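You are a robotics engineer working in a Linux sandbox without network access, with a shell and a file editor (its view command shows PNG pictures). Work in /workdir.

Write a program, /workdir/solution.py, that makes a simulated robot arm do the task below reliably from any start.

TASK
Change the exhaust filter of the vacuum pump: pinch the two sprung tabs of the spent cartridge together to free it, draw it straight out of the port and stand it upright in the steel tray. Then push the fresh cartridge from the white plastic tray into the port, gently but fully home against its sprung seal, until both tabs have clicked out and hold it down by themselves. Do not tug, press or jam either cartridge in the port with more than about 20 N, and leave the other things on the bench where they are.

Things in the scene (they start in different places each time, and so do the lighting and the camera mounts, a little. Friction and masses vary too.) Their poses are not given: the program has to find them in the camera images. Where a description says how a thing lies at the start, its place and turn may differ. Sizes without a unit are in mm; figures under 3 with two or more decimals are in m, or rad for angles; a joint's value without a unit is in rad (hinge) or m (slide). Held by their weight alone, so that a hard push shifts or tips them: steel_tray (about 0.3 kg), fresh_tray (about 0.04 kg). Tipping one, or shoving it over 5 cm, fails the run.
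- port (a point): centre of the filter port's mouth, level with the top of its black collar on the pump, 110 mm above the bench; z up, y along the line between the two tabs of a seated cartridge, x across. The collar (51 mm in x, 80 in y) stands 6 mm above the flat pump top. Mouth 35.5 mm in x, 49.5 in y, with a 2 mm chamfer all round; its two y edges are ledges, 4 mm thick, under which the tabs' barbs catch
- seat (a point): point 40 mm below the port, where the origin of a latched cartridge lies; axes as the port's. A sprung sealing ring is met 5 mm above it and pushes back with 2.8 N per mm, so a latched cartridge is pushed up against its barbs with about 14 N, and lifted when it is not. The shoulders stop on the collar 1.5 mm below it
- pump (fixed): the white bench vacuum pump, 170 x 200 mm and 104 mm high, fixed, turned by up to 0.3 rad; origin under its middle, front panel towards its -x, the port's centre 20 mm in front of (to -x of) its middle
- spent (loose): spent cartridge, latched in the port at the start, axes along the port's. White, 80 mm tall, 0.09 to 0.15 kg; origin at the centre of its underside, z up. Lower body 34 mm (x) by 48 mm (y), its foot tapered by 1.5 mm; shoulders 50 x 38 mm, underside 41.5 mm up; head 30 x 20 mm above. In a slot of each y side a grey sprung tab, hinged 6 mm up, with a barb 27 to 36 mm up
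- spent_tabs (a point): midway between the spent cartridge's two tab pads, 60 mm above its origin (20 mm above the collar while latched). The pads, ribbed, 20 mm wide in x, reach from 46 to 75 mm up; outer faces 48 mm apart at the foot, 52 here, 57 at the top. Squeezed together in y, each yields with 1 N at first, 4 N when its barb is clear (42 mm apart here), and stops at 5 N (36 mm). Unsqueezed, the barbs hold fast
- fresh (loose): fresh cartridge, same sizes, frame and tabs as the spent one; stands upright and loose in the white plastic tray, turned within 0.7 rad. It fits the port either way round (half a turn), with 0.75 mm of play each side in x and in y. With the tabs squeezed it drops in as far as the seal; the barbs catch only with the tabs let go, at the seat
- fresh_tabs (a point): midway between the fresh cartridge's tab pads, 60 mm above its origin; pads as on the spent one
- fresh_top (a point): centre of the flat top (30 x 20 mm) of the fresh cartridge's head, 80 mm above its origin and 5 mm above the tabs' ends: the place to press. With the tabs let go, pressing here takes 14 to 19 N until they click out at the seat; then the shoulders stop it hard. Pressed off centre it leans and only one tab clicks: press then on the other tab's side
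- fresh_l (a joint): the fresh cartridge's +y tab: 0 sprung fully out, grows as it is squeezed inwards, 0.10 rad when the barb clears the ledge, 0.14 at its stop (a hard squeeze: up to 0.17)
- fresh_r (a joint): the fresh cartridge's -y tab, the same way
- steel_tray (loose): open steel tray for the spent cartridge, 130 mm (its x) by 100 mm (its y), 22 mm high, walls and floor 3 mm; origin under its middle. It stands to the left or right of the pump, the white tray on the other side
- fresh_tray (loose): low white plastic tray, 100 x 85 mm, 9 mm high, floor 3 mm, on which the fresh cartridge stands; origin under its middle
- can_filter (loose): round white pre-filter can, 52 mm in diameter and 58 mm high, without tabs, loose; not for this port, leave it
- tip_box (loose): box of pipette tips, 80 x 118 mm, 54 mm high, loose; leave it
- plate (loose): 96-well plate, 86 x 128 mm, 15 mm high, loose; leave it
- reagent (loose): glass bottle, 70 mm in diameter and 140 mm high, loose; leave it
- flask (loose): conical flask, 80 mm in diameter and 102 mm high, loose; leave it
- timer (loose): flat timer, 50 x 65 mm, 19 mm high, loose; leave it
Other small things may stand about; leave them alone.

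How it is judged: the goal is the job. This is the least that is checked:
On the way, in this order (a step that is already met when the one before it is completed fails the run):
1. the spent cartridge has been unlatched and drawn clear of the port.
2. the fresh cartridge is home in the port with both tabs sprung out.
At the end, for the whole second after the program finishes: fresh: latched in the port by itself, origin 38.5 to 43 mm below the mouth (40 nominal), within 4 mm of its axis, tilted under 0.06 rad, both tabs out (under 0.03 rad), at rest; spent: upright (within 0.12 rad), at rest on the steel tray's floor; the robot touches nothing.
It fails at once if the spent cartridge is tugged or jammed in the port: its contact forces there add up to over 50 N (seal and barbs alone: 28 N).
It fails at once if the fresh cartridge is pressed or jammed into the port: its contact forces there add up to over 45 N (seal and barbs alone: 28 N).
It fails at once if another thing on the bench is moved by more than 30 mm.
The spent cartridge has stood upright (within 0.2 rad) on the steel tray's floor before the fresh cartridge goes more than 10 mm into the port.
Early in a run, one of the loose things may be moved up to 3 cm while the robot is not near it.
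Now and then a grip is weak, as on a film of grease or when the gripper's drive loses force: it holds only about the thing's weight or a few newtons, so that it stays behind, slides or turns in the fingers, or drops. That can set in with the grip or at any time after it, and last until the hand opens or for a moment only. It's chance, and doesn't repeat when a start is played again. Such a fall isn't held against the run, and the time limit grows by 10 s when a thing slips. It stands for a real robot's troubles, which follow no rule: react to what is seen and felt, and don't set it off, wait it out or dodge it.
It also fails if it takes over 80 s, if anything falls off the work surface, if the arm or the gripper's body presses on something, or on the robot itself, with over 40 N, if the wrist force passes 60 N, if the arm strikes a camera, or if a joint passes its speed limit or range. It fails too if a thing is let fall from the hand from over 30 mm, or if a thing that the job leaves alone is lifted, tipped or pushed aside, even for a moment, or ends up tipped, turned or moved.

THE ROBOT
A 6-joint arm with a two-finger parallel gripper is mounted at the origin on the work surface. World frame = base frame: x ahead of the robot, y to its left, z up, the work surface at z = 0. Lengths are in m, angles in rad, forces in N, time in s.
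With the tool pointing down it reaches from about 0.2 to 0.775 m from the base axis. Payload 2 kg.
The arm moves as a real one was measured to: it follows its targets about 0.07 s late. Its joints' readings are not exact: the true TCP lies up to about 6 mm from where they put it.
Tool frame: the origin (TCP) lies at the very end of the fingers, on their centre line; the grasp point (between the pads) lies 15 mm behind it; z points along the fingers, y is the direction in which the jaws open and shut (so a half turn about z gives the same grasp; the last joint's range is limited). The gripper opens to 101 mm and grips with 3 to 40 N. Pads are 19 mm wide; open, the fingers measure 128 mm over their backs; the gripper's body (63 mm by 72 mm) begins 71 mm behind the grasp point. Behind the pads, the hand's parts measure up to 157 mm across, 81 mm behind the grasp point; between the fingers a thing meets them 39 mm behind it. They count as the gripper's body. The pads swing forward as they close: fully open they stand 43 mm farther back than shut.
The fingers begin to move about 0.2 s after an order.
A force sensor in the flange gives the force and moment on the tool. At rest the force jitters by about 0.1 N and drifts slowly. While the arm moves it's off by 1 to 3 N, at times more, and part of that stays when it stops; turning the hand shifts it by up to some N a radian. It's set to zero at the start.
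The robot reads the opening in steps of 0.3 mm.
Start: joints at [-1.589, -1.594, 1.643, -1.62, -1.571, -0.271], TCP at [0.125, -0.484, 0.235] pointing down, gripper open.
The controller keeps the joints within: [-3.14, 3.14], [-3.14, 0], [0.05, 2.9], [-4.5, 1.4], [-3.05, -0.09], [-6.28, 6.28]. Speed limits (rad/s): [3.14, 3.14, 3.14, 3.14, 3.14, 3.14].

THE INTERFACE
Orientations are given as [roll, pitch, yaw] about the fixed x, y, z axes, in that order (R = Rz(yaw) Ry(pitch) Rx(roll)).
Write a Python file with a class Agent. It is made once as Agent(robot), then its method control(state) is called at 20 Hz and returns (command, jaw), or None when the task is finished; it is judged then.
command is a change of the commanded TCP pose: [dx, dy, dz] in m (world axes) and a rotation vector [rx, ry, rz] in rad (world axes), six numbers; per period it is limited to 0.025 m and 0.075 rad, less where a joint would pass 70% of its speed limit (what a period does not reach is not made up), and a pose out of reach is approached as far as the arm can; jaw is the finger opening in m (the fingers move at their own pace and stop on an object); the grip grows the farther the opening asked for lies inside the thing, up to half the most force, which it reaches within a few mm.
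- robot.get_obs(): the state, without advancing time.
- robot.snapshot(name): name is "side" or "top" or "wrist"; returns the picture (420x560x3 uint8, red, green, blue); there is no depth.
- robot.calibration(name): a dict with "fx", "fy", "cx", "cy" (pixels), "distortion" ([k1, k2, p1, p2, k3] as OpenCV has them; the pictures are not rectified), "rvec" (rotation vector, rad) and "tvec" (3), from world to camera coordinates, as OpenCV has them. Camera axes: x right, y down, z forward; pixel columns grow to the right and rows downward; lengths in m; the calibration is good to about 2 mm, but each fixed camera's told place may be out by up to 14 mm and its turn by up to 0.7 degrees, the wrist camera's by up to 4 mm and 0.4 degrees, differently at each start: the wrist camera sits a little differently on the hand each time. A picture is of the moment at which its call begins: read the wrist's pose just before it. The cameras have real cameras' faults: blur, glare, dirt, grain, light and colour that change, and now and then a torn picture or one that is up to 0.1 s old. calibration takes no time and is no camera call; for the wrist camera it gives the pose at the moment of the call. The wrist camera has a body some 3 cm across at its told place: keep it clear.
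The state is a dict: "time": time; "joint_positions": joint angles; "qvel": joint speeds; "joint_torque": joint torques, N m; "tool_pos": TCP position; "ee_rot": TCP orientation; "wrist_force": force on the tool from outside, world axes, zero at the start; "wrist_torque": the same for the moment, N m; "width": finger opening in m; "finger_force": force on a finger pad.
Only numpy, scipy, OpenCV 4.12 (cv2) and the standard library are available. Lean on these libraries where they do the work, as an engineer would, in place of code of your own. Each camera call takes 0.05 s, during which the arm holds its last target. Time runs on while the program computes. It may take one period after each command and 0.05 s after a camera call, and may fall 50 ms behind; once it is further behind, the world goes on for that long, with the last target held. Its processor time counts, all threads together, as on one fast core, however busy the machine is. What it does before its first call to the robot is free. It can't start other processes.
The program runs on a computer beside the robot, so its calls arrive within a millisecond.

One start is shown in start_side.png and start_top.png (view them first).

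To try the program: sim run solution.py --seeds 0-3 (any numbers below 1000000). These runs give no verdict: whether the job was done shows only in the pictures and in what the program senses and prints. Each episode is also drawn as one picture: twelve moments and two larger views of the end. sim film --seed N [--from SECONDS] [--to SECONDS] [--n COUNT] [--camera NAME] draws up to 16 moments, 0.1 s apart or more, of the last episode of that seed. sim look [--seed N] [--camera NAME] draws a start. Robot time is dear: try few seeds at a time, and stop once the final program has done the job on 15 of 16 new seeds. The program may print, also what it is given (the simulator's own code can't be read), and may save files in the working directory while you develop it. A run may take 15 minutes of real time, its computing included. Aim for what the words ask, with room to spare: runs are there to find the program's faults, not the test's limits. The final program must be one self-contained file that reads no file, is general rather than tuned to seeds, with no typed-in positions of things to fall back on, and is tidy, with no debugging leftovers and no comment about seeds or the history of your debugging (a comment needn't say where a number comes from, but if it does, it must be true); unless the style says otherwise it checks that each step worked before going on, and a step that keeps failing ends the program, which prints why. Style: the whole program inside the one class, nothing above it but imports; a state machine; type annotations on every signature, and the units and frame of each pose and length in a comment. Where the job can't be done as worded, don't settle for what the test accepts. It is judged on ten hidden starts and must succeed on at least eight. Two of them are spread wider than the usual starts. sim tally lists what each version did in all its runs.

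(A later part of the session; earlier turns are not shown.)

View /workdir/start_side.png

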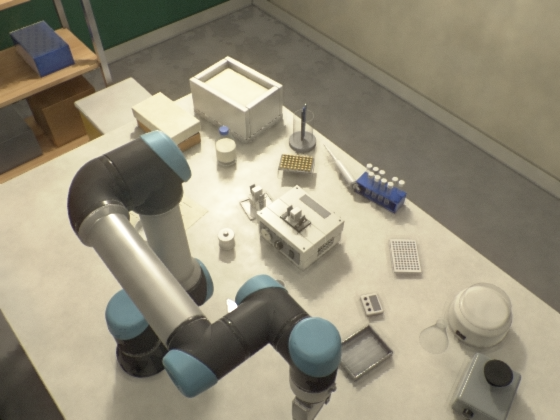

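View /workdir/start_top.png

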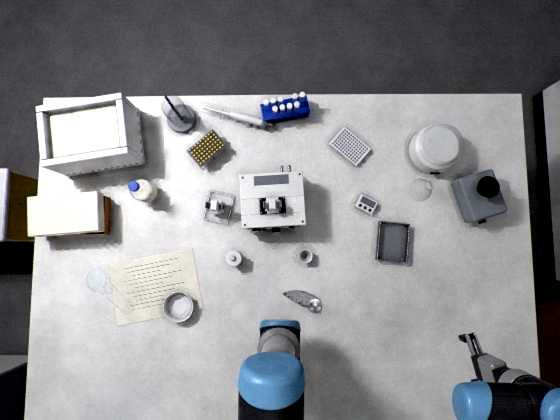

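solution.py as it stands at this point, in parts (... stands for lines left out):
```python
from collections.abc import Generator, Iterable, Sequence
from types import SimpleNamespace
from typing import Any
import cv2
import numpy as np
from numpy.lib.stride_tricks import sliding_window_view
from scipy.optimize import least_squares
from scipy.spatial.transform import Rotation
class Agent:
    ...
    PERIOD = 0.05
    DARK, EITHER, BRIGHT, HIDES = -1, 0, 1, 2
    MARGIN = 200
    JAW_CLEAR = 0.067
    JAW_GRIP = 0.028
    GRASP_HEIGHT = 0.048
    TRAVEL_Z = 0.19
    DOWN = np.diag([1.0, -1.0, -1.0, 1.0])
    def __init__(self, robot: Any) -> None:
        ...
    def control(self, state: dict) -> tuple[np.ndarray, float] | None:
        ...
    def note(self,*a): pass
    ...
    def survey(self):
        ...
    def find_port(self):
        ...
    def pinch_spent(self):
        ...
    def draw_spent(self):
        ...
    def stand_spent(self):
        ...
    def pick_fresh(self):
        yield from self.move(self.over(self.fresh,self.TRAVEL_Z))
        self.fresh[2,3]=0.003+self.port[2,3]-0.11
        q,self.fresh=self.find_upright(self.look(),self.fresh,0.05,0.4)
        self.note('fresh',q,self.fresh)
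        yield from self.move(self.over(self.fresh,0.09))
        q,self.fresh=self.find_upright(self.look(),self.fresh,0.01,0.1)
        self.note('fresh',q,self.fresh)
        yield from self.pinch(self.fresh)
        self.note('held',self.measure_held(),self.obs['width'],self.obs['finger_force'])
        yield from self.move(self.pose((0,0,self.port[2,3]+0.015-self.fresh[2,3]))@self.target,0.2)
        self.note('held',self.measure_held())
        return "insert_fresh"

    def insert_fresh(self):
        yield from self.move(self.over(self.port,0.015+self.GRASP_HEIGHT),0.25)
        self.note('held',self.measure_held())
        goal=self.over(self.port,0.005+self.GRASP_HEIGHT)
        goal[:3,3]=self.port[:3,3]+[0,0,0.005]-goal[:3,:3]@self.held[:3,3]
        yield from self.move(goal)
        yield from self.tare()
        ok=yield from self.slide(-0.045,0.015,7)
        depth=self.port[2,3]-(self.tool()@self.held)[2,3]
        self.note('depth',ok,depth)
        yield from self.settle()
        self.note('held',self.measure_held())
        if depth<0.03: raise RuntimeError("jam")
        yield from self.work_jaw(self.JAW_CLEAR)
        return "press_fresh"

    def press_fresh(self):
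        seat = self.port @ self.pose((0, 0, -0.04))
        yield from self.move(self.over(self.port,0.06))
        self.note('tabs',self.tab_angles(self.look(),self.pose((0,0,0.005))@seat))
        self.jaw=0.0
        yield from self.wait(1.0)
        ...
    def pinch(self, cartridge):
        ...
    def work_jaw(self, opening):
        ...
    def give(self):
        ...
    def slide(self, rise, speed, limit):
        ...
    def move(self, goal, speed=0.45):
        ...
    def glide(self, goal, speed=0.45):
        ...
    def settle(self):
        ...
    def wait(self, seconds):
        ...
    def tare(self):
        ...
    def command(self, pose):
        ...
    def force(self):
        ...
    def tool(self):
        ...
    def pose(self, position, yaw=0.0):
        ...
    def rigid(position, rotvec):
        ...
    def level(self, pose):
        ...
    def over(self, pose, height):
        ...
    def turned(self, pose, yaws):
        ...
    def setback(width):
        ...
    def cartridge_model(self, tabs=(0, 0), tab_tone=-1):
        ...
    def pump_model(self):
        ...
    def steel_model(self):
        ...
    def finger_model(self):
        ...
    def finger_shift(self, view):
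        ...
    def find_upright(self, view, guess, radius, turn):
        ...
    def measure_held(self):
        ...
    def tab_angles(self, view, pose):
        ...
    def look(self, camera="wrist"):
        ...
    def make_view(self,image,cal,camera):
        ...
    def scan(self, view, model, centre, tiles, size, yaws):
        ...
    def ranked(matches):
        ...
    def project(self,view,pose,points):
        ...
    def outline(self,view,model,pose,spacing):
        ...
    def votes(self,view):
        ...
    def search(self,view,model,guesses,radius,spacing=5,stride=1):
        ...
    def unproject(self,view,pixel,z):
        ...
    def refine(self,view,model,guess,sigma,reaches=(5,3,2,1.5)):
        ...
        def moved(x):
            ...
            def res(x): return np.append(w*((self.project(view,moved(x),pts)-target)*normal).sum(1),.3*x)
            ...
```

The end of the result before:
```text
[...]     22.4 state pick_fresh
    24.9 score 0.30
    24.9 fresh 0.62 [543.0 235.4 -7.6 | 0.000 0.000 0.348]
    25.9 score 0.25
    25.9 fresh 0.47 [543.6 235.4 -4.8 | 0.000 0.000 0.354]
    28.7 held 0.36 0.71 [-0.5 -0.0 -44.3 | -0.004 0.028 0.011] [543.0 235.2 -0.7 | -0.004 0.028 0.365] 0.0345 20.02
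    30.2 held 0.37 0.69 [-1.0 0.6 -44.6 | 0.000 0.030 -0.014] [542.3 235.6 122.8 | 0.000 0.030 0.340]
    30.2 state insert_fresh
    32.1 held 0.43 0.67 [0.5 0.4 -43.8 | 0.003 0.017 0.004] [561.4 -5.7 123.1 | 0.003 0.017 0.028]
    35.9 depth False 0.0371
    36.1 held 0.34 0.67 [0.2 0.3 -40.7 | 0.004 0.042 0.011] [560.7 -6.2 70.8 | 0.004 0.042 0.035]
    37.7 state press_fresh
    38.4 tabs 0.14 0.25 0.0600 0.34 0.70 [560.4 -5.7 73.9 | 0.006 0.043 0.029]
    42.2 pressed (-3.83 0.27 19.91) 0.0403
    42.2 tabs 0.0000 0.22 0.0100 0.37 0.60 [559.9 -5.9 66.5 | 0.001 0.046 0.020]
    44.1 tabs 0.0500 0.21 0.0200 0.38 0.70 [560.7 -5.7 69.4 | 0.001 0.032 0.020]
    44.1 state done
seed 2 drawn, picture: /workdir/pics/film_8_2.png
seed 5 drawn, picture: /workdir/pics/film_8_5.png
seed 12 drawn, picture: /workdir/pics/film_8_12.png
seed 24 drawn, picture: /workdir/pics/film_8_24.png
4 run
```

```bash
cd /workdir; sed -i 's/%10\*\*7}.pkl/%10**7}_{os.urandom(2).hex()}.pkl/' dev/logged.py; python3 - <<'E'
import pickle,os
ch=[]
with open('data/r2140152.pkl','rb') as f:
    while True:
        try: ch.append(pickle.load(f))
        except EOFError: break
out={}
fx=None
for d in ch:
    key=[v[2]['fx'] for v in d['views'] if v[4]=='wrist'][:1]; print(len(d['views']),key,d['trace'][-1][1]['time'],d['trace'][0][1]['tool_pos'],d['views'][-1][5] if d['views'] else None,[int(v[3].mean()) for v in d['views']])
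E
```

```text
2 [370.06666666666666] 0.0 [ 0.12506114 -0.48410025  0.23499387] [0. 0. 0.] [118, 184]
2 [370.06666666666666] 0.0 [ 0.12507087 -0.48410283  0.23499507] [0. 0. 0.] [177, 83]
2 [370.06666666666666] 5.0167 [ 0.12522811 -0.48401649  0.235044  ] [0. 0. 0.] [175, 175]
2 [370.06666666666666] 5.0333 [ 0.12523181 -0.48400847  0.23504858] [0. 0. 0.] [84, 82]
3 [370.06666666666666] 7.9167 [0.44509446 0.30062022 0.38990042] [ 0.00111806 -0.00436334  0.00010197] [189, 189, 190]
3 [370.06666666666666] 8.025 [0.44511673 0.3102794  0.38992149] [ 0.00077069 -0.00048312  0.00048099] [91, 88, 89]
1 [370.06666666666666] 10.9667 [ 0.56154462 -0.00570022  0.16417567] [ 0.00111806 -0.00436334  0.00010197] [192]
1 [370.06666666666666] 11.075 [0.60848875 0.0199403  0.16391222] [ 0.00077069 -0.00048312  0.00048099] [87]
1 [370.06666666666666] 13.2417 [ 0.56101128 -0.00614283  0.11261842] [ 0.00111806 -0.00436334  0.00010197] [192]
1 [370.06666666666666] 13.3583 [0.60835407 0.02003634 0.11201558] [ 0.00077069 -0.00048312  0.00048099] [92]
3 [370.06666666666666] 22.4083 [ 0.56091703 -0.00615189  0.16249852] [ 0.00111806 -0.00436334  0.00010197] [191, 191, 202]
3 [370.06666666666666] 20.8583 [0.60830299 0.01991147 0.16196899] [ 0.00077069 -0.00048312  0.00048099] [91, 93, 96]
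4 [370.06666666666666] 30.2167 [ 0.45142437 -0.395867    0.18475092] [ 0.00111806 -0.00436334  0.00010197] [188, 188, 188, 191]
4 [370.06666666666666] 28.625 [ 0.43730193 -0.14133282  0.18934204] [ 0.00077069 -0.00048312  0.00048099] [87, 87, 86, 87]
2 [370.06666666666666] 37.675 [0.54351557 0.23528953 0.16746415] [ 0.00111806 -0.00436334  0.00010197] [193, 195]
2 [370.06666666666666] 38.2333 [0.32966743 0.49368095 0.1686565 ] [ 0.00077069 -0.00048312  0.00048099] [92, 90]
3 [370.06666666666666] 44.1417 [ 0.56023731 -0.00645695  0.10116254] [ 0.00111806 -0.00436334  0.00010197] [190, 189, 189]
3 [370.06666666666666] 44.9833 [0.60819973 0.0229418  0.09191592] [ 0.00077069 -0.00048312  0.00048099] [91, 90, 91]
```

```bash
cd /workdir; python3 - <<'E'
import pickle,os
ch=[]
with open('data/r2140152.pkl','rb') as f:
    while True:
        try: ch.append(pickle.load(f))
        except EOFError: break
for n,c in (('r_s24',ch[0::2]),('r_s5',ch[1::2])):
    with open(f'data/{n}.pkl','wb') as f:
        for d in c: pickle.dump(d,f)
os.remove('data/r2140152.pkl');os.rename('data/r2140154.pkl','data/r_s2.pkl');os.rename('data/r2140153.pkl','data/r_s12.pkl');os.rename('data/r2138170.pkl','data/r_s1.pkl')
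exec(open('dev/rd.py').read())
o=[];o2=[]
for s in (2,5,12,24):
    L=load(f'data/r_s{s}.pkl')
    o+=[np.clip(L['views'][i][3]*(240/np.percentile(L['views'][i][3],98)),0,255).astype('uint8') for i in (2,3,9)]
    for i in (6,11,13,16,20):
        m,(q,P)=[(m,r) for k,m,r in L['fits'] if k==i][-1];o2.append(draw(view(L,i),m,P))
mont(o,3);mont(o2,5,'m2.png')
E
```

View /workdir/m.png

View /workdir/m2.png

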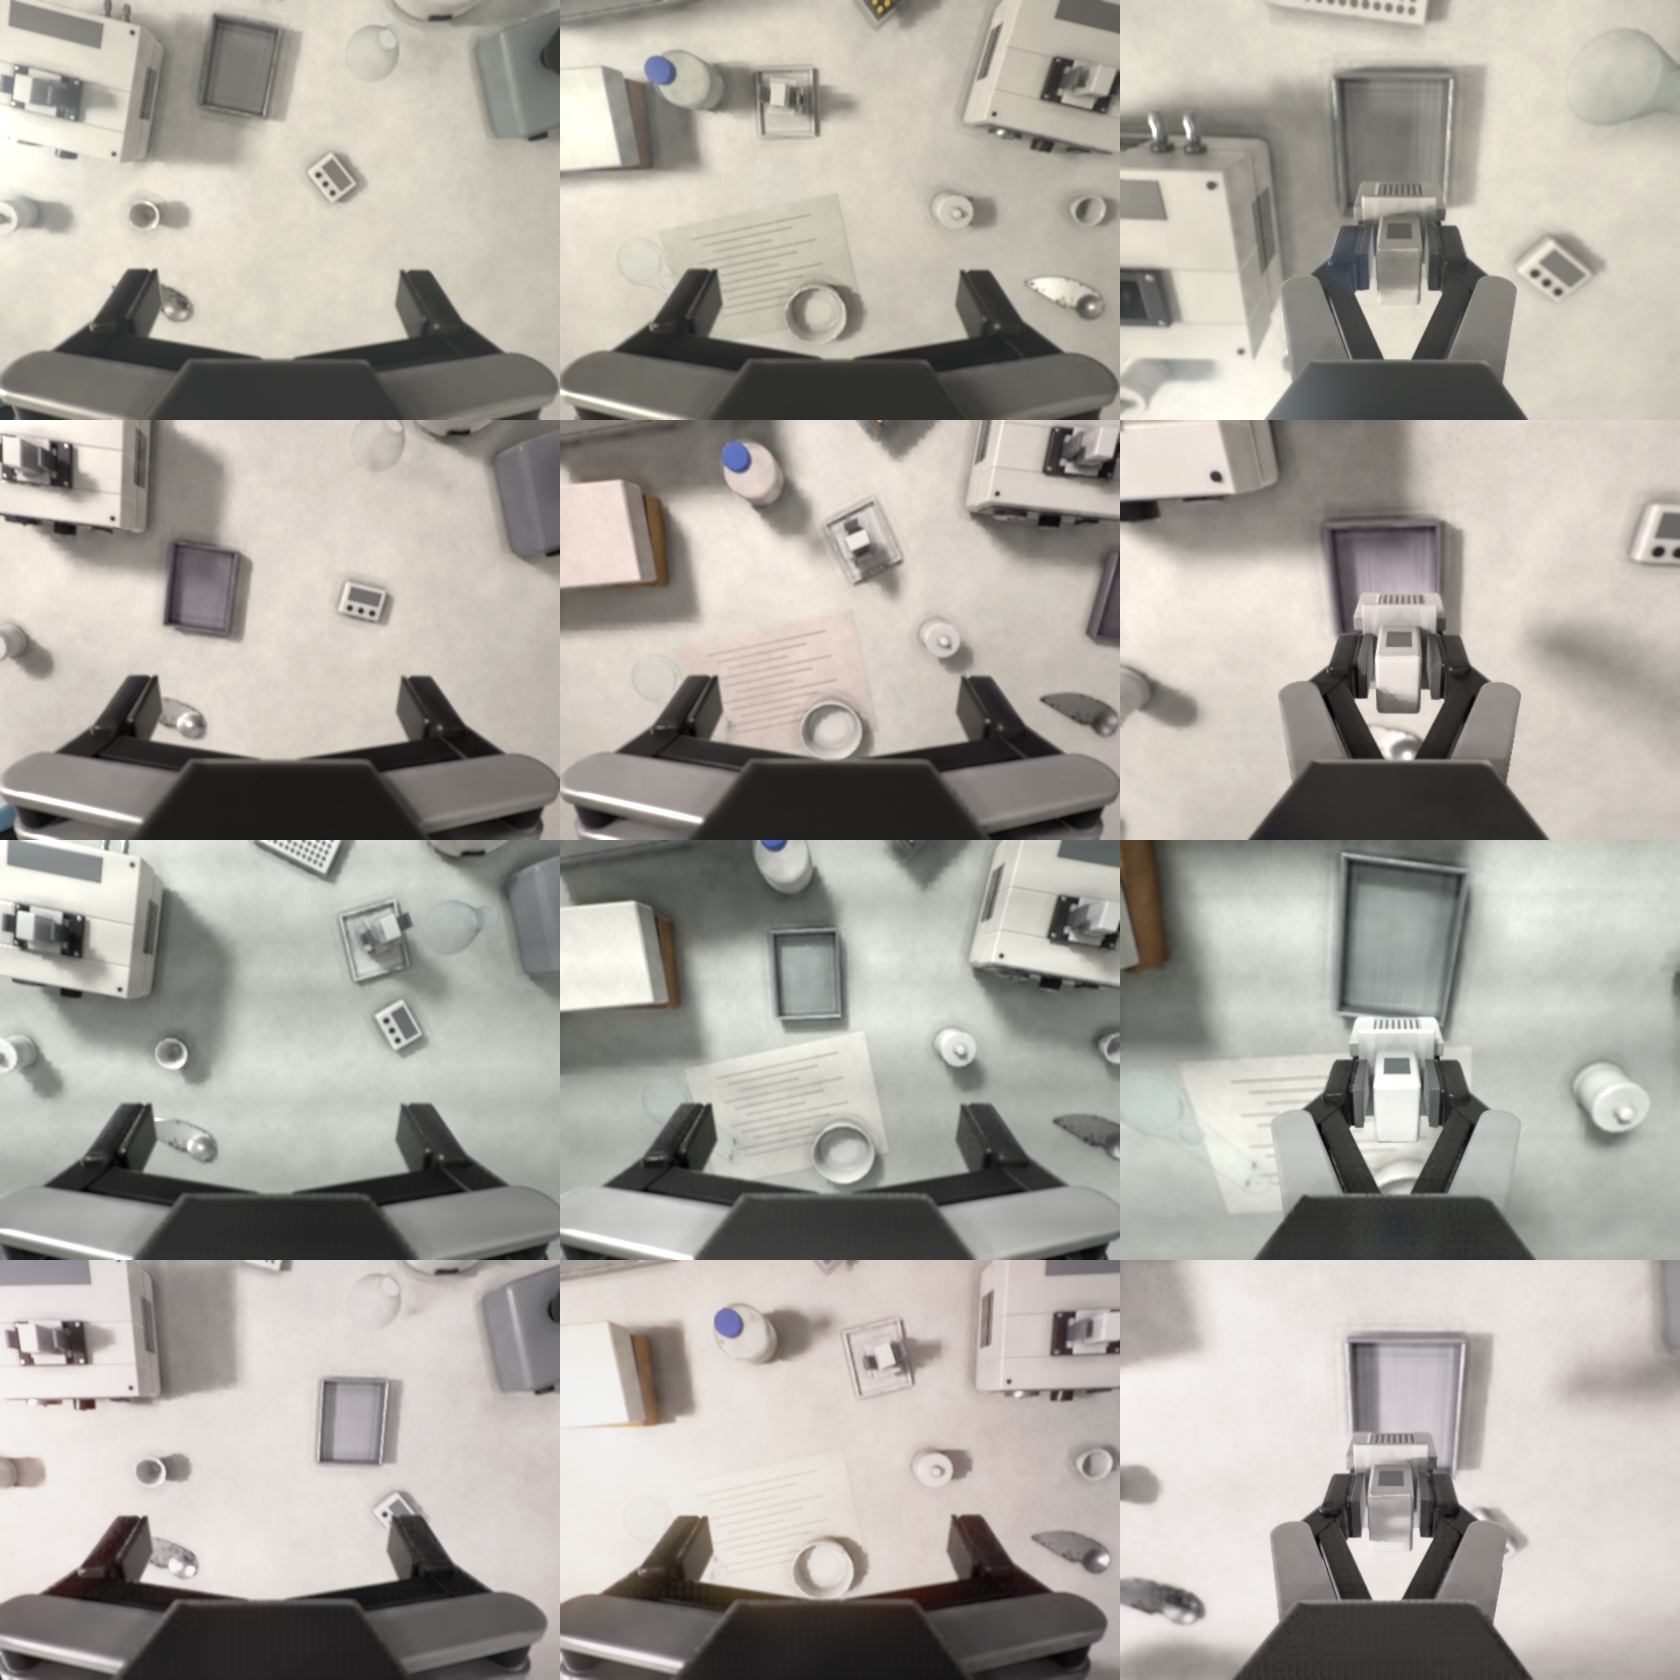

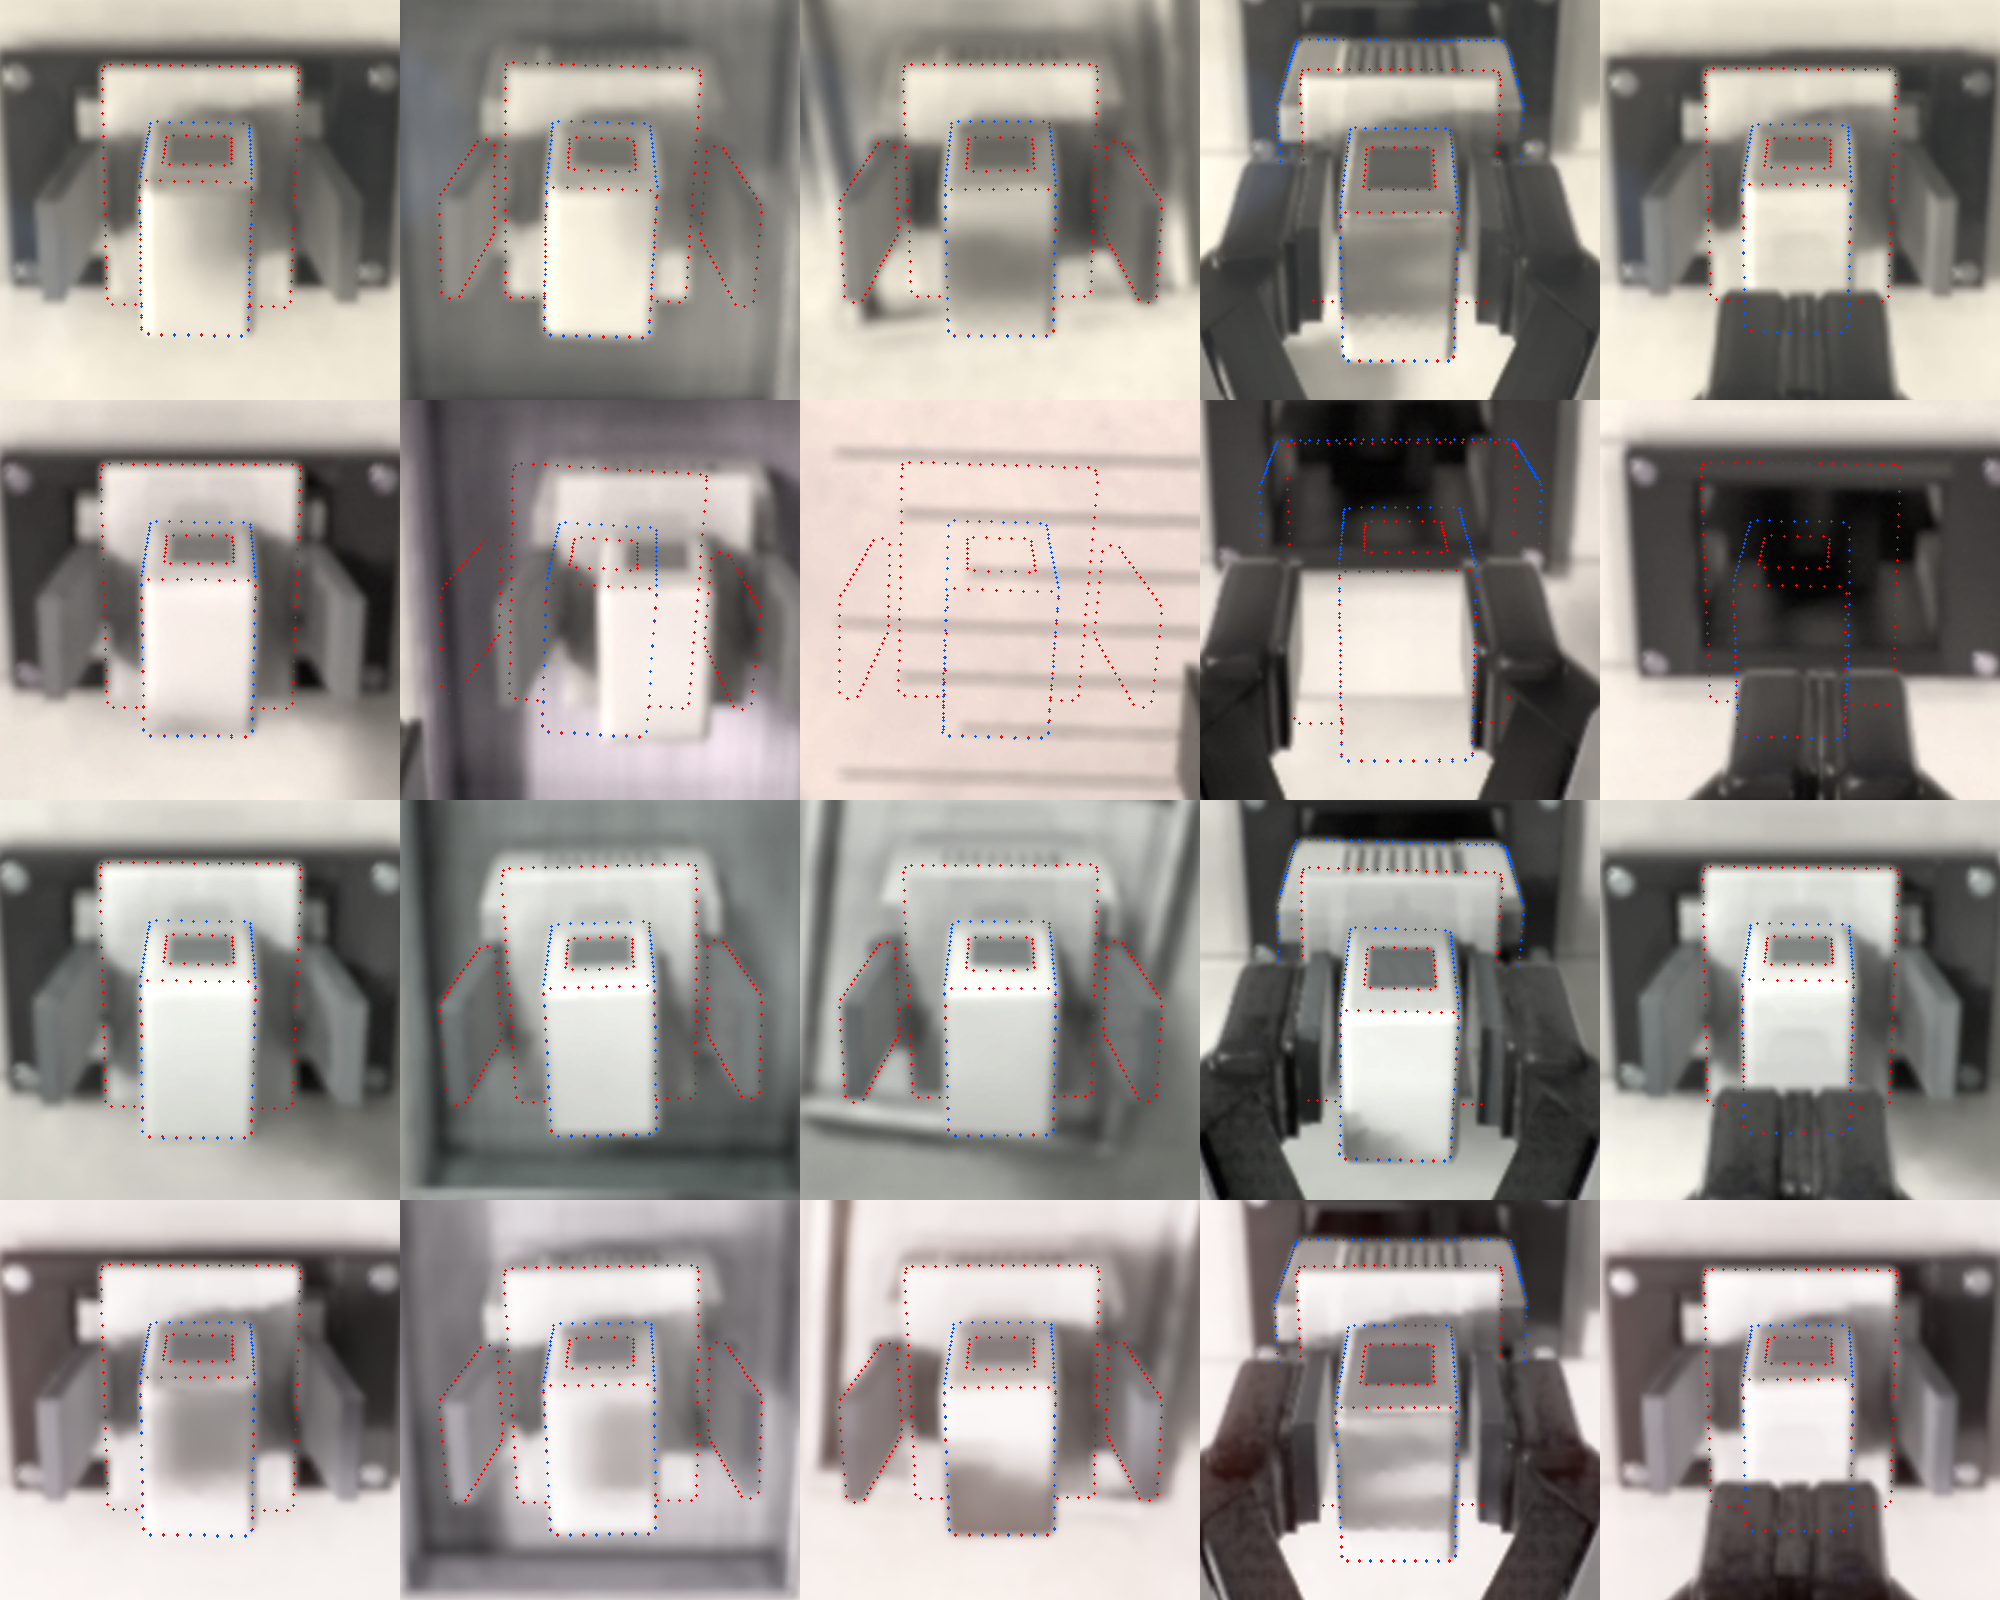

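```bash
cd /workdir; cat > dev/t4.py <<'E'
exec(open('dev/rd.py').read())
from scipy.optimize import minimize
from scipy.ndimage import map_coordinates as mc
o=[]
for s,i,c in ((2,3,(226,100)),(5,3,(302,120)),(12,2,(378,97)),(24,3,(320,98))):
    L=load(f'data/r_s{s}.pkl');im=L['views'][i][3][c[1]-50:c[1]+50,c[0]-50:c[0]+50];o.append(cv2.resize(np.clip(im*(250/im.max()),0,255).astype('uint8'),(500,500),interpolation=cv2.INTER_CUBIC))
G=[]
for s in (1,2,5,12,24):
    L=load(f'data/r_s{s}.pkl')
    for i in (4,5):
        P=[r for k,m,r in L['fits'] if k==i][-1][1];G.append((view(L,i),P@A.pose((0,0,-.04))))
def resp(vw,m,P):
    pts,uv,n,sg=A.outline(vw,m,P,1.5)
    s=mc(vw.gx,uv.T[::-1],order=1)*n[:,0]+mc(vw.gy,uv.T[::-1],order=1)*n[:,1];s=np.where(sg,s,abs(s))
    return np.mean(s/(abs(s)+.05))
def cm(p):
    rows=[[0,0,p[8],p[0],p[1],0,0,1],[0,0,(p[8]+p[2])/2,p[0],p[1],p[8]-p[2],0,0],[0,0,(41.5+p[2])/2,p[3],p[4],p[2]-41.5,0,1],[0,0,20.75,34,48,41.5,0,2],[15,0,p[5],0,p[6],p[7],0,-1]]
    rows+=[[0,s*p[9],p[10],20,p[11],29.3,-s*.154,0] for s in (1,-1)]
    return np.array(rows)
def c(p): return -np.mean([resp(vw,cm(p),P@A.pose([p[12]/1000,0,0])) for vw,P in G])
p=np.array([29.5,19.5,45.5,49.5,37.5,64,12,16,80,24.75,60.5,3,0]);print(c(p))
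r=minimize(c,p,method='Powell',bounds=[(x-2,x+2) for x in p],options=dict(maxfev=700,xtol=.05));print(r.x,r.fun)
for vw,P in G[3::2]: o.append(draw(vw,cm(r.x),P@A.pose([r.x[12]/1000,0,0]),500))
mont(o,4)
E
python3 dev/t4.py
```

View /workdir/m.png

```text
-0.4938243367460979
[29.03 19.29 47.45 48.44 38.74 64.01 11.51 14.69 78.57 23.8  59.92  4.95  0.05] -0.521893282591197
```

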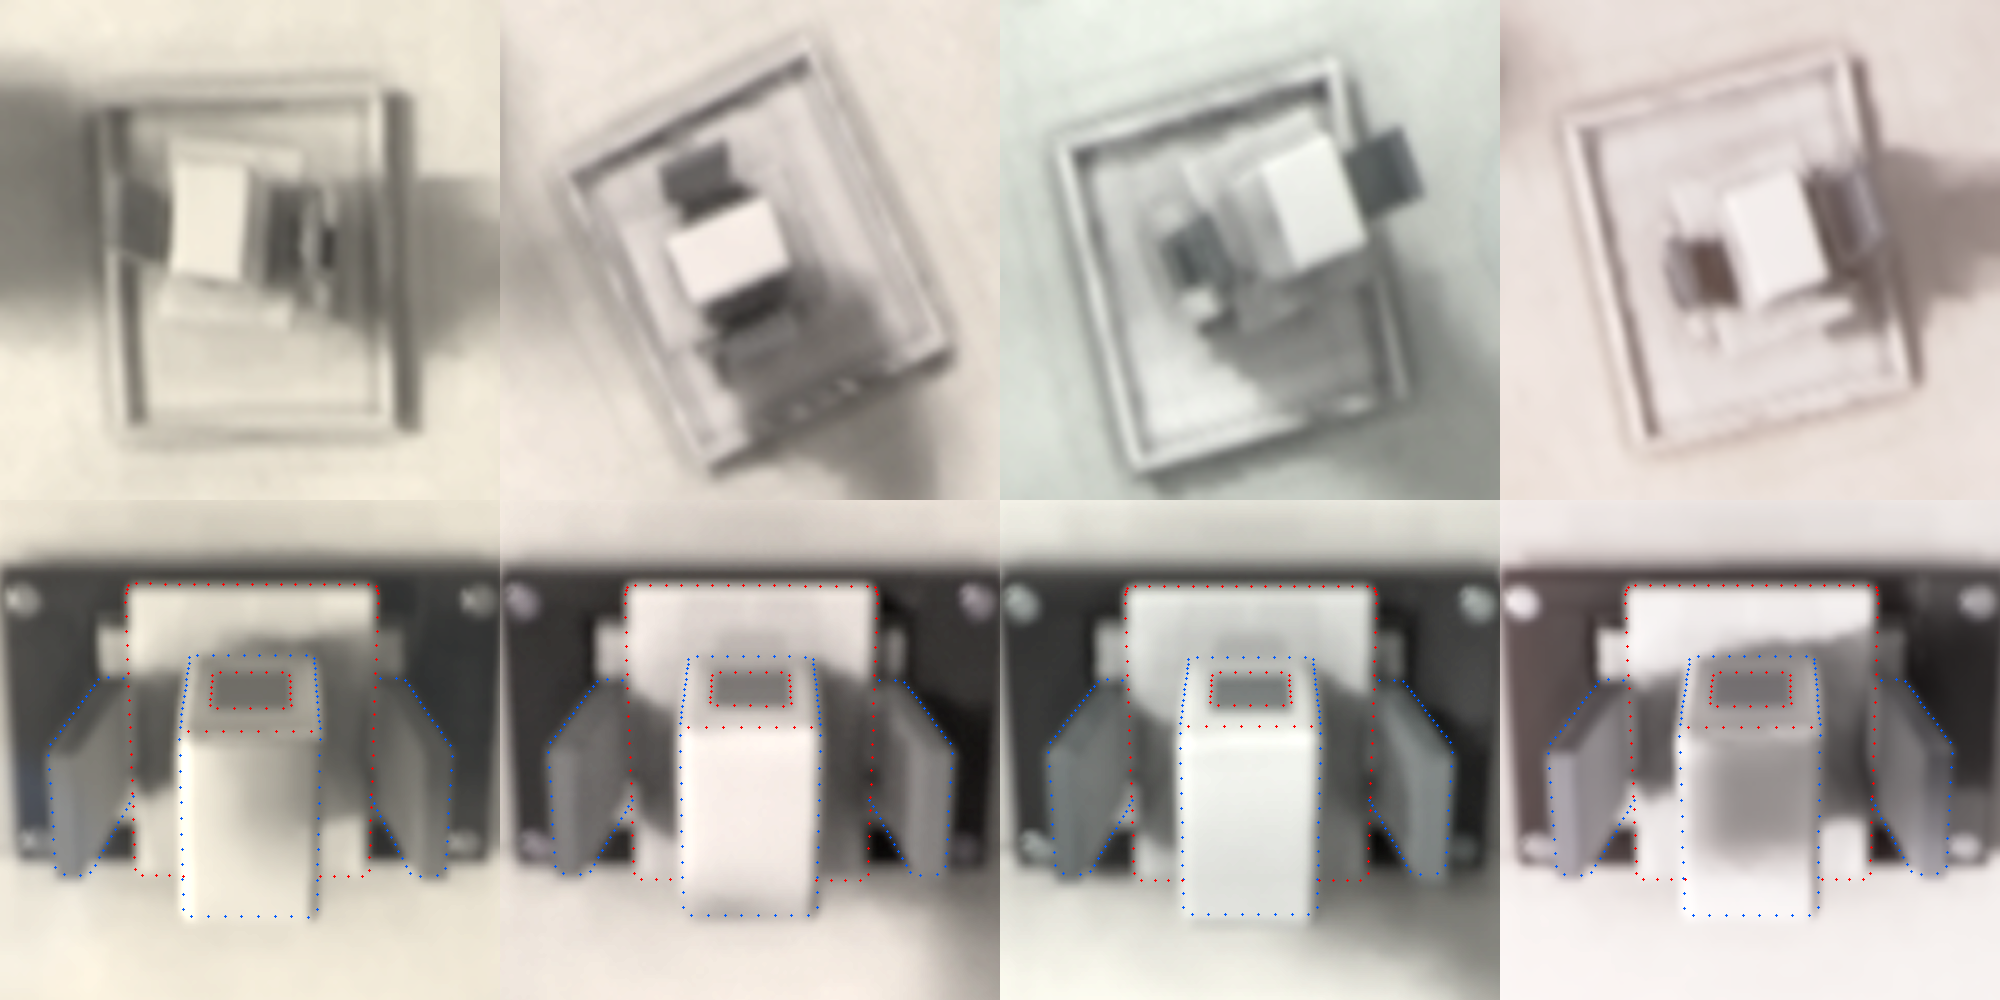

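```bash
cd /workdir; cat > dev/t5.py <<'E'
exec(open('dev/rd.py').read())
o=[]
for s in (1,2,12,24):
    L=load(f'data/r_s{s}.pkl');P=[r for k,m,r in L['fits'] if k==5][-1][1]
    for i in (6,18,19,20):
        v=view(L,i);c=A.project(v,P,np.array([[0,0,.025]]))[0];o.append(vis.V.draw(A,v,np.array([[0,0,-6,51,80,0,0,-1.]]),P,c=c,r=75,f=3))
    F=np.array([t[1]['wrist_force']-t[4] for t in L['trace'] if t[0]=='insert_fresh'][-110:-25]);print(s,np.abs(F[:,:2]).max(0),F[:,2].max())
    print([ (round(t[1]['tool_pos'][2]*1000-P[2,3]*1000,1),round((t[1]['wrist_force']-t[4])[2],1)) for t in L['trace'] if t[0]=='press_fresh' and t[1]['tool_pos'][2]-P[2,3]<.0495 and t[1]['width']<.002][::2])
mont(o,4)
E
python3 dev/t5.py | sed 's/np.float64//g; s/[()]//g'
```

View /workdir/m.png

```text
1 [3.75 1.72] 7.527764576588062
[49.3, 0.1, 48.5, 0.6, 47.7, 0.8, 47.2, 6.7, 46.7, 8.8, 46.1, 11.1, 45.6, 13.4, 45.1, 9.5, 44.4, 11.5, 43.9, 13.1, 43.5, 14.6, 43.1, 15.2, 42.8, 15.7, 42.5, 16.1, 42.3, 16.9, 42.0, 16.3, 41.7, 15.7, 41.4, 16.4, 41.2, 17.4, 41.0, 18.2, 40.8, 18.8, 40.7, 19.2, 40.7, 20.2, 40.7, 20.5, 40.7, 20.1, 40.6, 20.4, 40.7, 20.3, 40.7, 15.2, 41.2, 14.6, 41.6, 13.0, 42.1, 11.5, 42.2, 5.8, 42.3, 1.0, 42.5, -1.3, 42.8, -1.2, 43.3, -1.0, 43.8, -0.8, 44.3, -0.8, 44.8, -0.7, 46.8, -2.2]
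2 [2.79 1.14] 7.76985367806786
[49.3, -0.0, 48.8, 3.8, 48.0, 4.0, 47.3, 4.8, 46.6, 6.5, 46.0, 8.2, 45.3, 10.4, 44.4, 7.7, 43.7, 10.0, 43.1, 11.9, 42.4, 12.9, 41.8, 12.9, 41.2, 14.2, 40.8, 15.0, 40.4, 18.8, 40.3, 21.0, 40.3, 20.5, 40.3, 20.7, 40.3, 20.4, 40.4, 19.3, 40.6, 15.6, 40.9, 14.9, 41.3, 13.6, 41.8, 12.8, 42.0, 7.4, 42.1, 2.6, 42.3, 0.3, 42.6, 0.4, 43.1, 0.3, 43.6, 0.3, 44.0, 0.1, 44.7, -0.7]
12 [1.55 1.26] 8.737702686346323
[49.3, 0.0, 48.5, -0.3, 47.7, 4.1, 47.4, 7.4, 46.8, 9.1, 46.1, 11.1, 45.2, 7.9, 44.5, 10.8, 43.9, 12.0, 43.2, 13.3, 42.6, 13.3, 42.0, 13.8, 41.5, 15.2, 41.2, 18.0, 41.1, 20.6, 41.1, 20.1, 41.1, 20.1, 41.1, 20.1, 41.1, 18.9, 41.3, 16.0, 41.7, 14.3, 42.2, 13.0, 42.6, 12.0, 42.8, 5.6, 42.9, 1.7, 43.0, -0.7, 43.4, -0.5, 43.8, -1.1, 44.3, -1.2, 44.9, -1.3, 45.5, -2.3]
24 [2.96 1.43] 8.817142100707567
[49.3, -0.3, 48.5, 0.1, 47.7, 0.1, 46.9, 2.7, 46.5, 6.2, 45.9, 8.0, 45.3, 10.2, 44.5, 6.7, 43.7, 9.9, 43.1, 12.0, 42.3, 12.9, 41.8, 14.3, 41.2, 13.9, 40.7, 15.2, 40.3, 19.1, 40.3, 20.3, 40.3, 20.1, 40.3, 20.0, 40.3, 19.9, 40.3, 18.6, 40.5, 15.5, 40.9, 14.5, 41.3, 13.4, 41.7, 12.2, 41.9, 5.6, 42.0, 0.9, 42.2, -0.5, 42.6, -1.1, 43.1, -1.4, 43.6, -1.1, 44.1, -1.4, 44.7, -1.8]
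```

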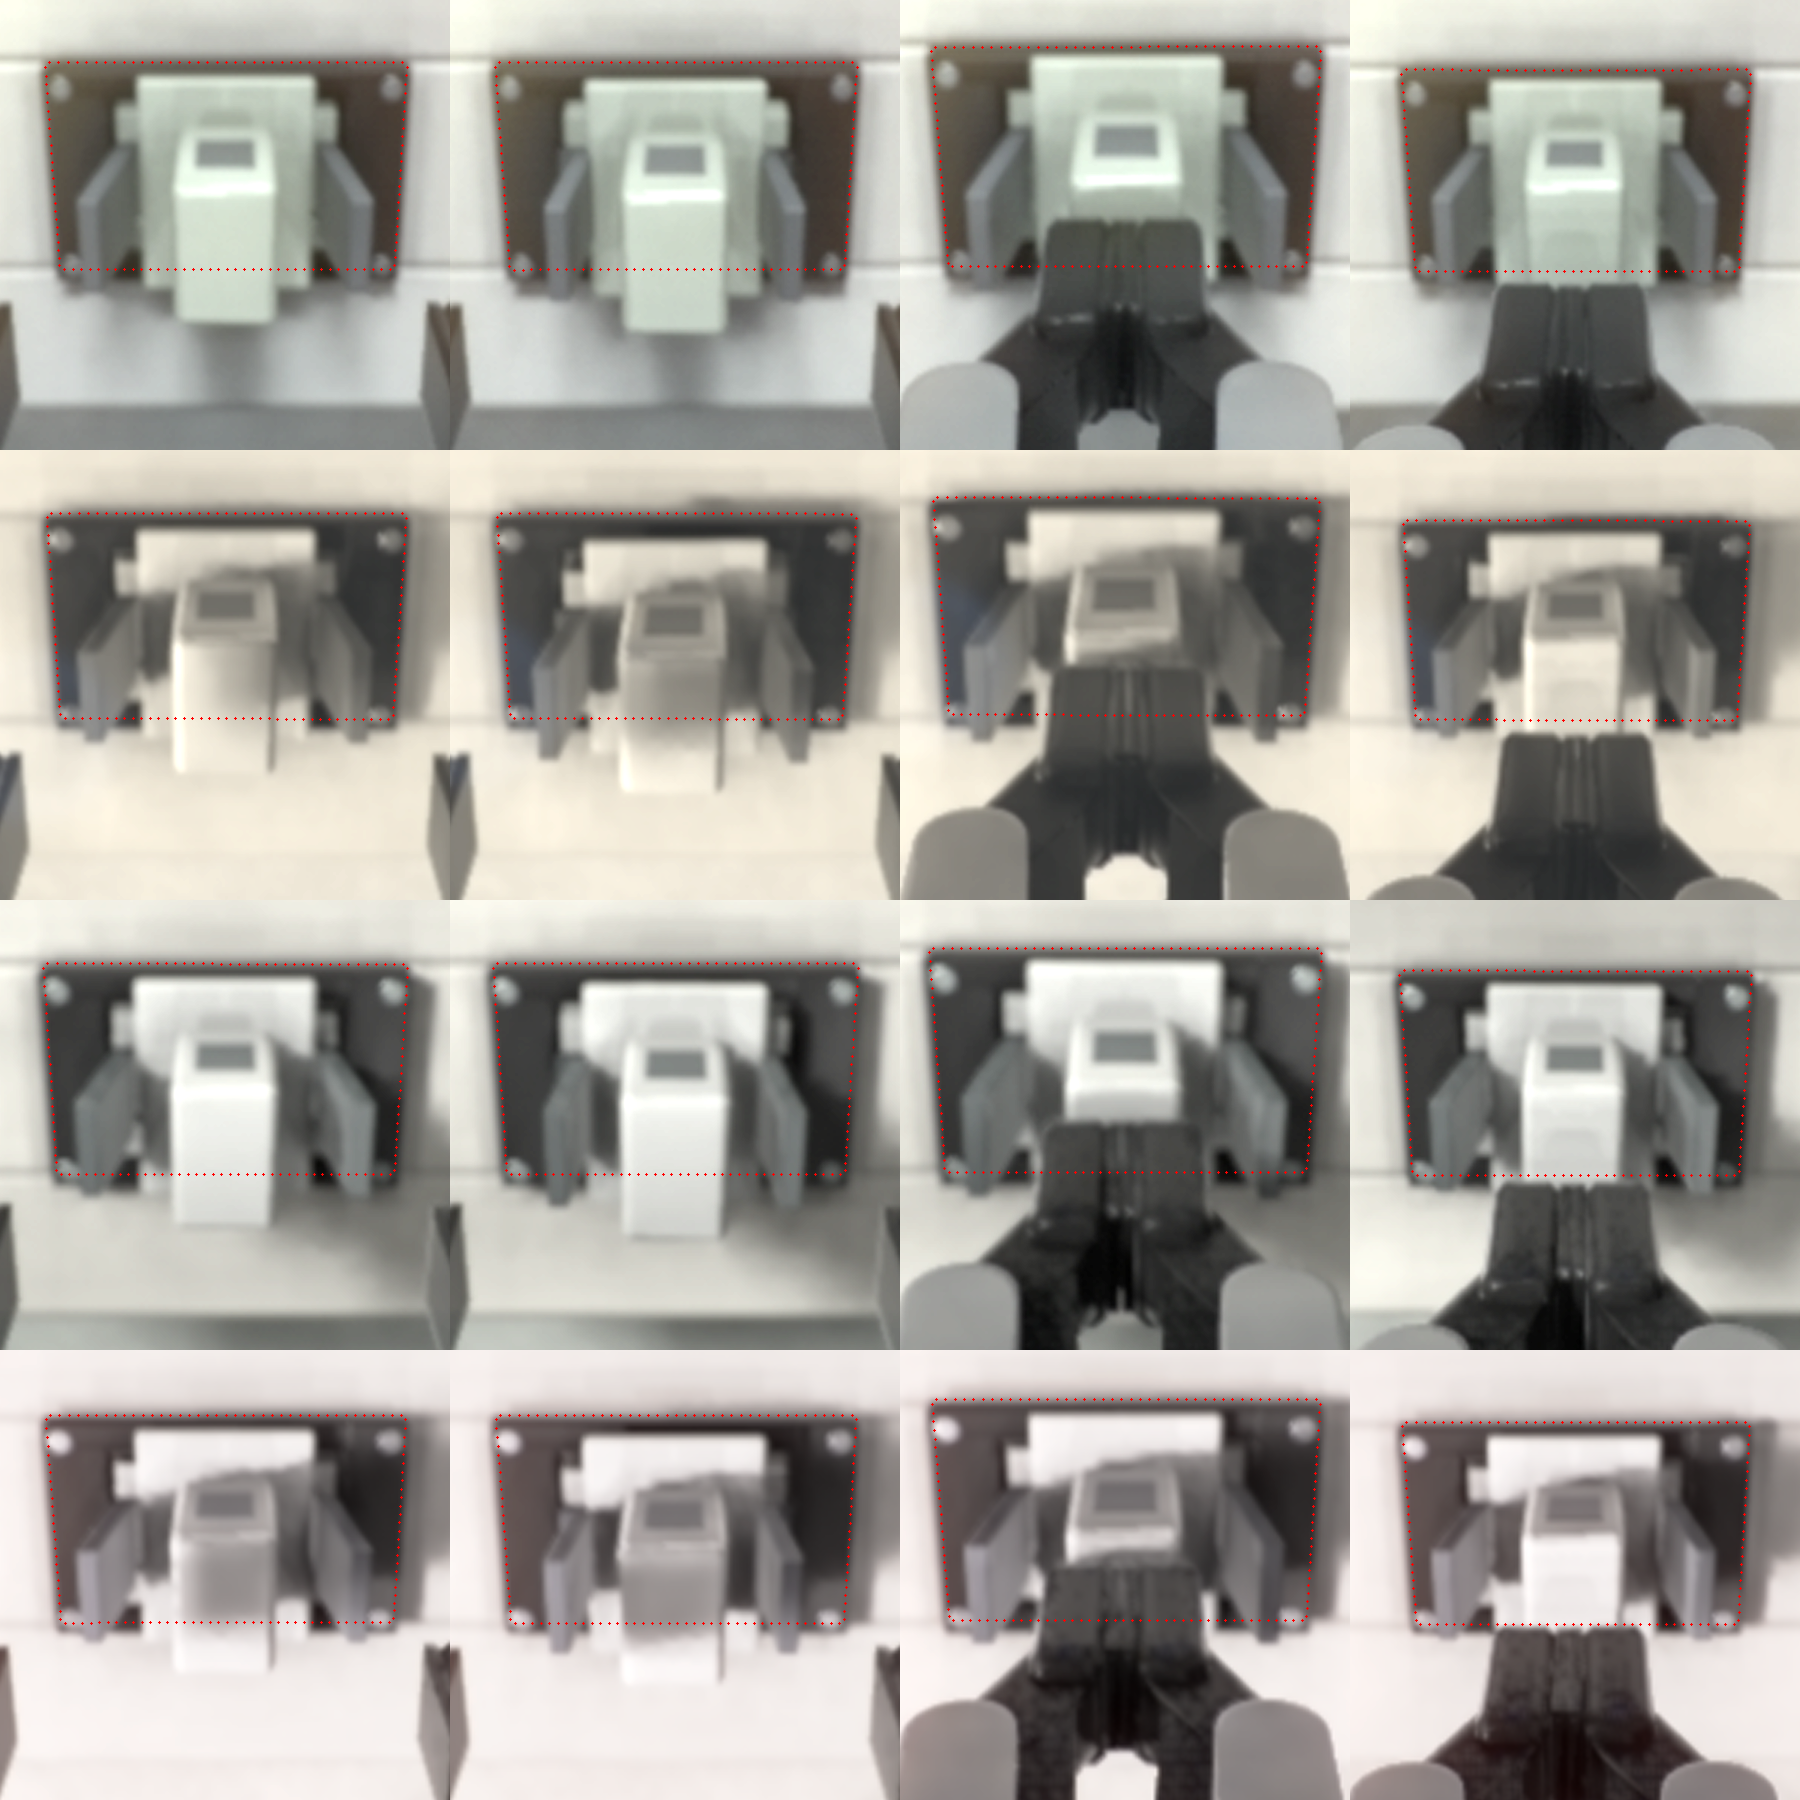

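```bash
cd /workdir; cat > dev/t6.py <<'E'
exec(open('dev/rd.py').read())
import time
truth={1:((565,333),(403,-383)),2:((594,-243),(555,366)),5:((440,-143),(513,283)),12:((501,384),(555,-395)),24:((452,-395),(543,235))}
D,E,B,H=-1,0,1,2
steel={'a':[[0,0,11,130,100,22,0,D],[0,0,22,124,94,0,0,D]],'b':[[0,0,11,130,100,22,0,D]],'c':[[0,0,22,128,98,0,0,D]],'d':[[0,0,22,128,98,0,0,D],[0,0,3,114,84,0,0,B]],'e':[[0,0,22,131,101,0,0,E],[0,0,22,124,94,0,0,D]]}
white={'a':[[0,0,9,95,80,0,0,D]],'b':[[0,0,9,95,80,0,0,D],[0,0,3,86,71,0,0,B]],'c':[[0,0,9,95,80,0,0,D],[0,0,9,101,86,0,0,B]],'d':[[0,0,9,95,80,0,0,D],[0,0,9,101,86,0,0,B],[0,0,3,86,71,0,0,B]]}
def cart(head,sh,body,tab,low):
    return [[0,0,78.8,29,19.3,0,0,B],[0,0,63,29,19.3,31.5,0,head],[0,0,44.4,48.5,38.5,5.8,0,sh],[0,0,22.25,34,48,38.5,0,body],[15,0,64,0,11.5,15,0,D]]+[[0,s*24.3,60,20,4,29.3,-s*.154,tab] for s in (1,-1)]+([[0,s*24.2,24,20,0,36,0,D] for s in (1,-1)] if low else [])
carts={'a':cart(E,B,H,D,0),'b':cart(H,H,H,D,0),'c':cart(H,B,H,D,0),'d':cart(H,B,H,D,1),'e':cart(E,E,E,D,1)}
Ls={s:load(f'data/r_s{s}.pkl') for s in truth}
for name,ms,k,yaws,tiles,size in (('steel',steel,0,np.arange(-.8,.81,.1),(4,4),.1),('white',white,1,np.arange(-.8,.81,.1),(4,4),.1),('cart',carts,1,np.arange(-1.57,1.5,.2),(5,5),.08)):
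  for n,m in ms.items():
    m=np.array(m,float);line='';t=time.time()
    for s,L in Ls.items():
        f=[]
        for i,side in ((2,-1),(3,1)):
            v=view(L,i);v.from_world=v.from_world@A.pose(A.tool()[:3,:3]@L['views'][5][5]);f+=A.scan(v,m,np.array([.49,side*.3,-.005]),tiles,size,yaws)
        d=np.array([np.linalg.norm(P[:2,3]*1000-truth[s][k]) for _,P in f]);sc=np.array([a for a,_ in f])
        line+=f' | {max(sc[d<20],default=0):.2f} {max(sc[d>50]):.2f}'
    print(name,n,line,round((time.time()-t)/10,2))
E
python3 dev/t6.py
```

```text
steel a  | 0.00 0.36 | 0.46 0.27 | 0.37 0.36 | 0.24 0.34 | 0.59 0.30 0.28
steel b  | 0.00 0.36 | 0.63 0.32 | 0.62 0.41 | 0.66 0.36 | 0.72 0.37 0.2
steel c  | 0.00 0.40 | 0.64 0.29 | 0.36 0.36 | 0.55 0.37 | 0.71 0.35 0.18
steel d  | 0.00 0.31 | 0.53 0.21 | 0.56 0.27 | 0.41 0.31 | 0.51 0.25 0.25
steel e  | 0.00 0.28 | 0.37 0.22 | 0.45 0.27 | 0.32 0.28 | 0.55 0.25 0.26
white a  | 0.29 0.41 | 0.00 0.41 | 0.36 0.35 | 0.27 0.39 | 0.32 0.39 0.18
white b  | 0.37 0.35 | 0.28 0.37 | 0.32 0.39 | 0.27 0.38 | 0.22 0.40 0.23
white c  | 0.22 0.30 | 0.27 0.25 | 0.00 0.20 | 0.38 0.35 | 0.34 0.24 0.23
white d  | 0.29 0.28 | 0.27 0.30 | 0.26 0.28 | 0.31 0.38 | 0.31 0.30 0.28
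cart a  | 0.46 0.25 | 0.23 0.24 | 0.25 0.26 | 0.42 0.26 | 0.26 0.23 0.45
cart b  | 0.50 0.41 | 0.34 0.39 | 0.37 0.37 | 0.50 0.38 | 0.33 0.30 0.32
cart c  | 0.48 0.31 | 0.31 0.30 | 0.24 0.30 | 0.45 0.33 | 0.00 0.26 0.38
cart d  | 0.50 0.26 | 0.30 0.23 | 0.23 0.29 | 0.47 0.30 | 0.27 0.26 0.46
cart e  | 0.38 0.20 | 0.19 0.21 | 0.24 0.22 | 0.36 0.18 | 0.24 0.20 0.59
```

```bash
cd /workdir; cat > dev/t7.py <<'E'
exec(open('dev/t6.py').read().split('for name,ms')[0])
white={'e':[[0,0,9,100,85,0,0,E],[0,0,7,94,79,0,0,E],[0,0,3,88,73,0,0,E]],'f':[[0,0,9,95,80,0,0,D],[0,0,9,101,86,0,0,E],[0,0,3,87,72,0,0,E]],'d':white['d']}
V={}
for s,L in Ls.items():
    for i,side in ((2,-1),(3,1)):
        v=view(L,i);v.from_world=v.from_world@A.pose(A.tool()[:3,:3]@L['views'][5][5]);V[s,side]=v
for n,m in white.items():
  m=np.array(m,float);W={}
  for s in Ls:
    W[s]=[(a,P,V[s,side]) for side in (-1,1) for a,P in A.scan(V[s,side],m,np.array([.49,side*.3,-.005]),(4,4),.1,np.arange(-.8,.81,.1))]
  for cn in (None,'a','b','d','e'):
    line=''
    for s in Ls:
        f=W[s];sc=np.array([a for a,_,_ in f]);d=np.array([np.linalg.norm(P[:2,3]*1000-truth[s][1]) for _,P,_ in f])
        if cn: sc=sc+[A.search(v,np.array(carts[cn],float),A.turned(A.pose((0,0,.003))@P,np.arange(-1.57,1.5,.15)),.015)[0][0] for _,P,v in f]
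        line+=f' | {max(sc[d<20],default=0):.2f} {max(sc[d>50]):.2f}'
    print(n,cn,line)
E
python3 dev/t7.py
```

```text
e None  | 0.33 0.28 | 0.30 0.24 | 0.26 0.28 | 0.31 0.32 | 0.26 0.32
e a  | 0.75 0.48 | 0.57 0.45 | 0.45 0.48 | 0.71 0.47 | 0.53 0.51
e b  | 0.78 0.49 | 0.67 0.54 | 0.61 0.47 | 0.74 0.47 | 0.59 0.49
e d  | 0.80 0.51 | 0.60 0.45 | 0.47 0.48 | 0.75 0.50 | 0.53 0.52
e e  | 0.69 0.43 | 0.51 0.37 | 0.43 0.40 | 0.65 0.43 | 0.50 0.43
f None  | 0.25 0.27 | 0.23 0.26 | 0.23 0.24 | 0.22 0.29 | 0.21 0.32
f a  | 0.68 0.47 | 0.49 0.48 | 0.42 0.44 | 0.62 0.47 | 0.48 0.53
f b  | 0.70 0.63 | 0.58 0.65 | 0.54 0.55 | 0.72 0.53 | 0.55 0.48
f d  | 0.73 0.49 | 0.53 0.47 | 0.45 0.52 | 0.67 0.49 | 0.48 0.57
f e  | 0.61 0.45 | 0.43 0.44 | 0.40 0.48 | 0.56 0.43 | 0.45 0.46
d None  | 0.29 0.28 | 0.27 0.30 | 0.26 0.28 | 0.31 0.38 | 0.31 0.30
d a  | 0.71 0.39 | 0.54 0.42 | 0.53 0.48 | 0.72 0.51 | 0.60 0.46
d b  | 0.75 0.42 | 0.63 0.44 | 0.62 0.46 | 0.82 0.49 | 0.65 0.45
d d  | 0.76 0.41 | 0.57 0.43 | 0.50 0.48 | 0.76 0.54 | 0.61 0.46
d e  | 0.64 0.37 | 0.49 0.39 | 0.51 0.41 | 0.65 0.47 | 0.57 0.40
```

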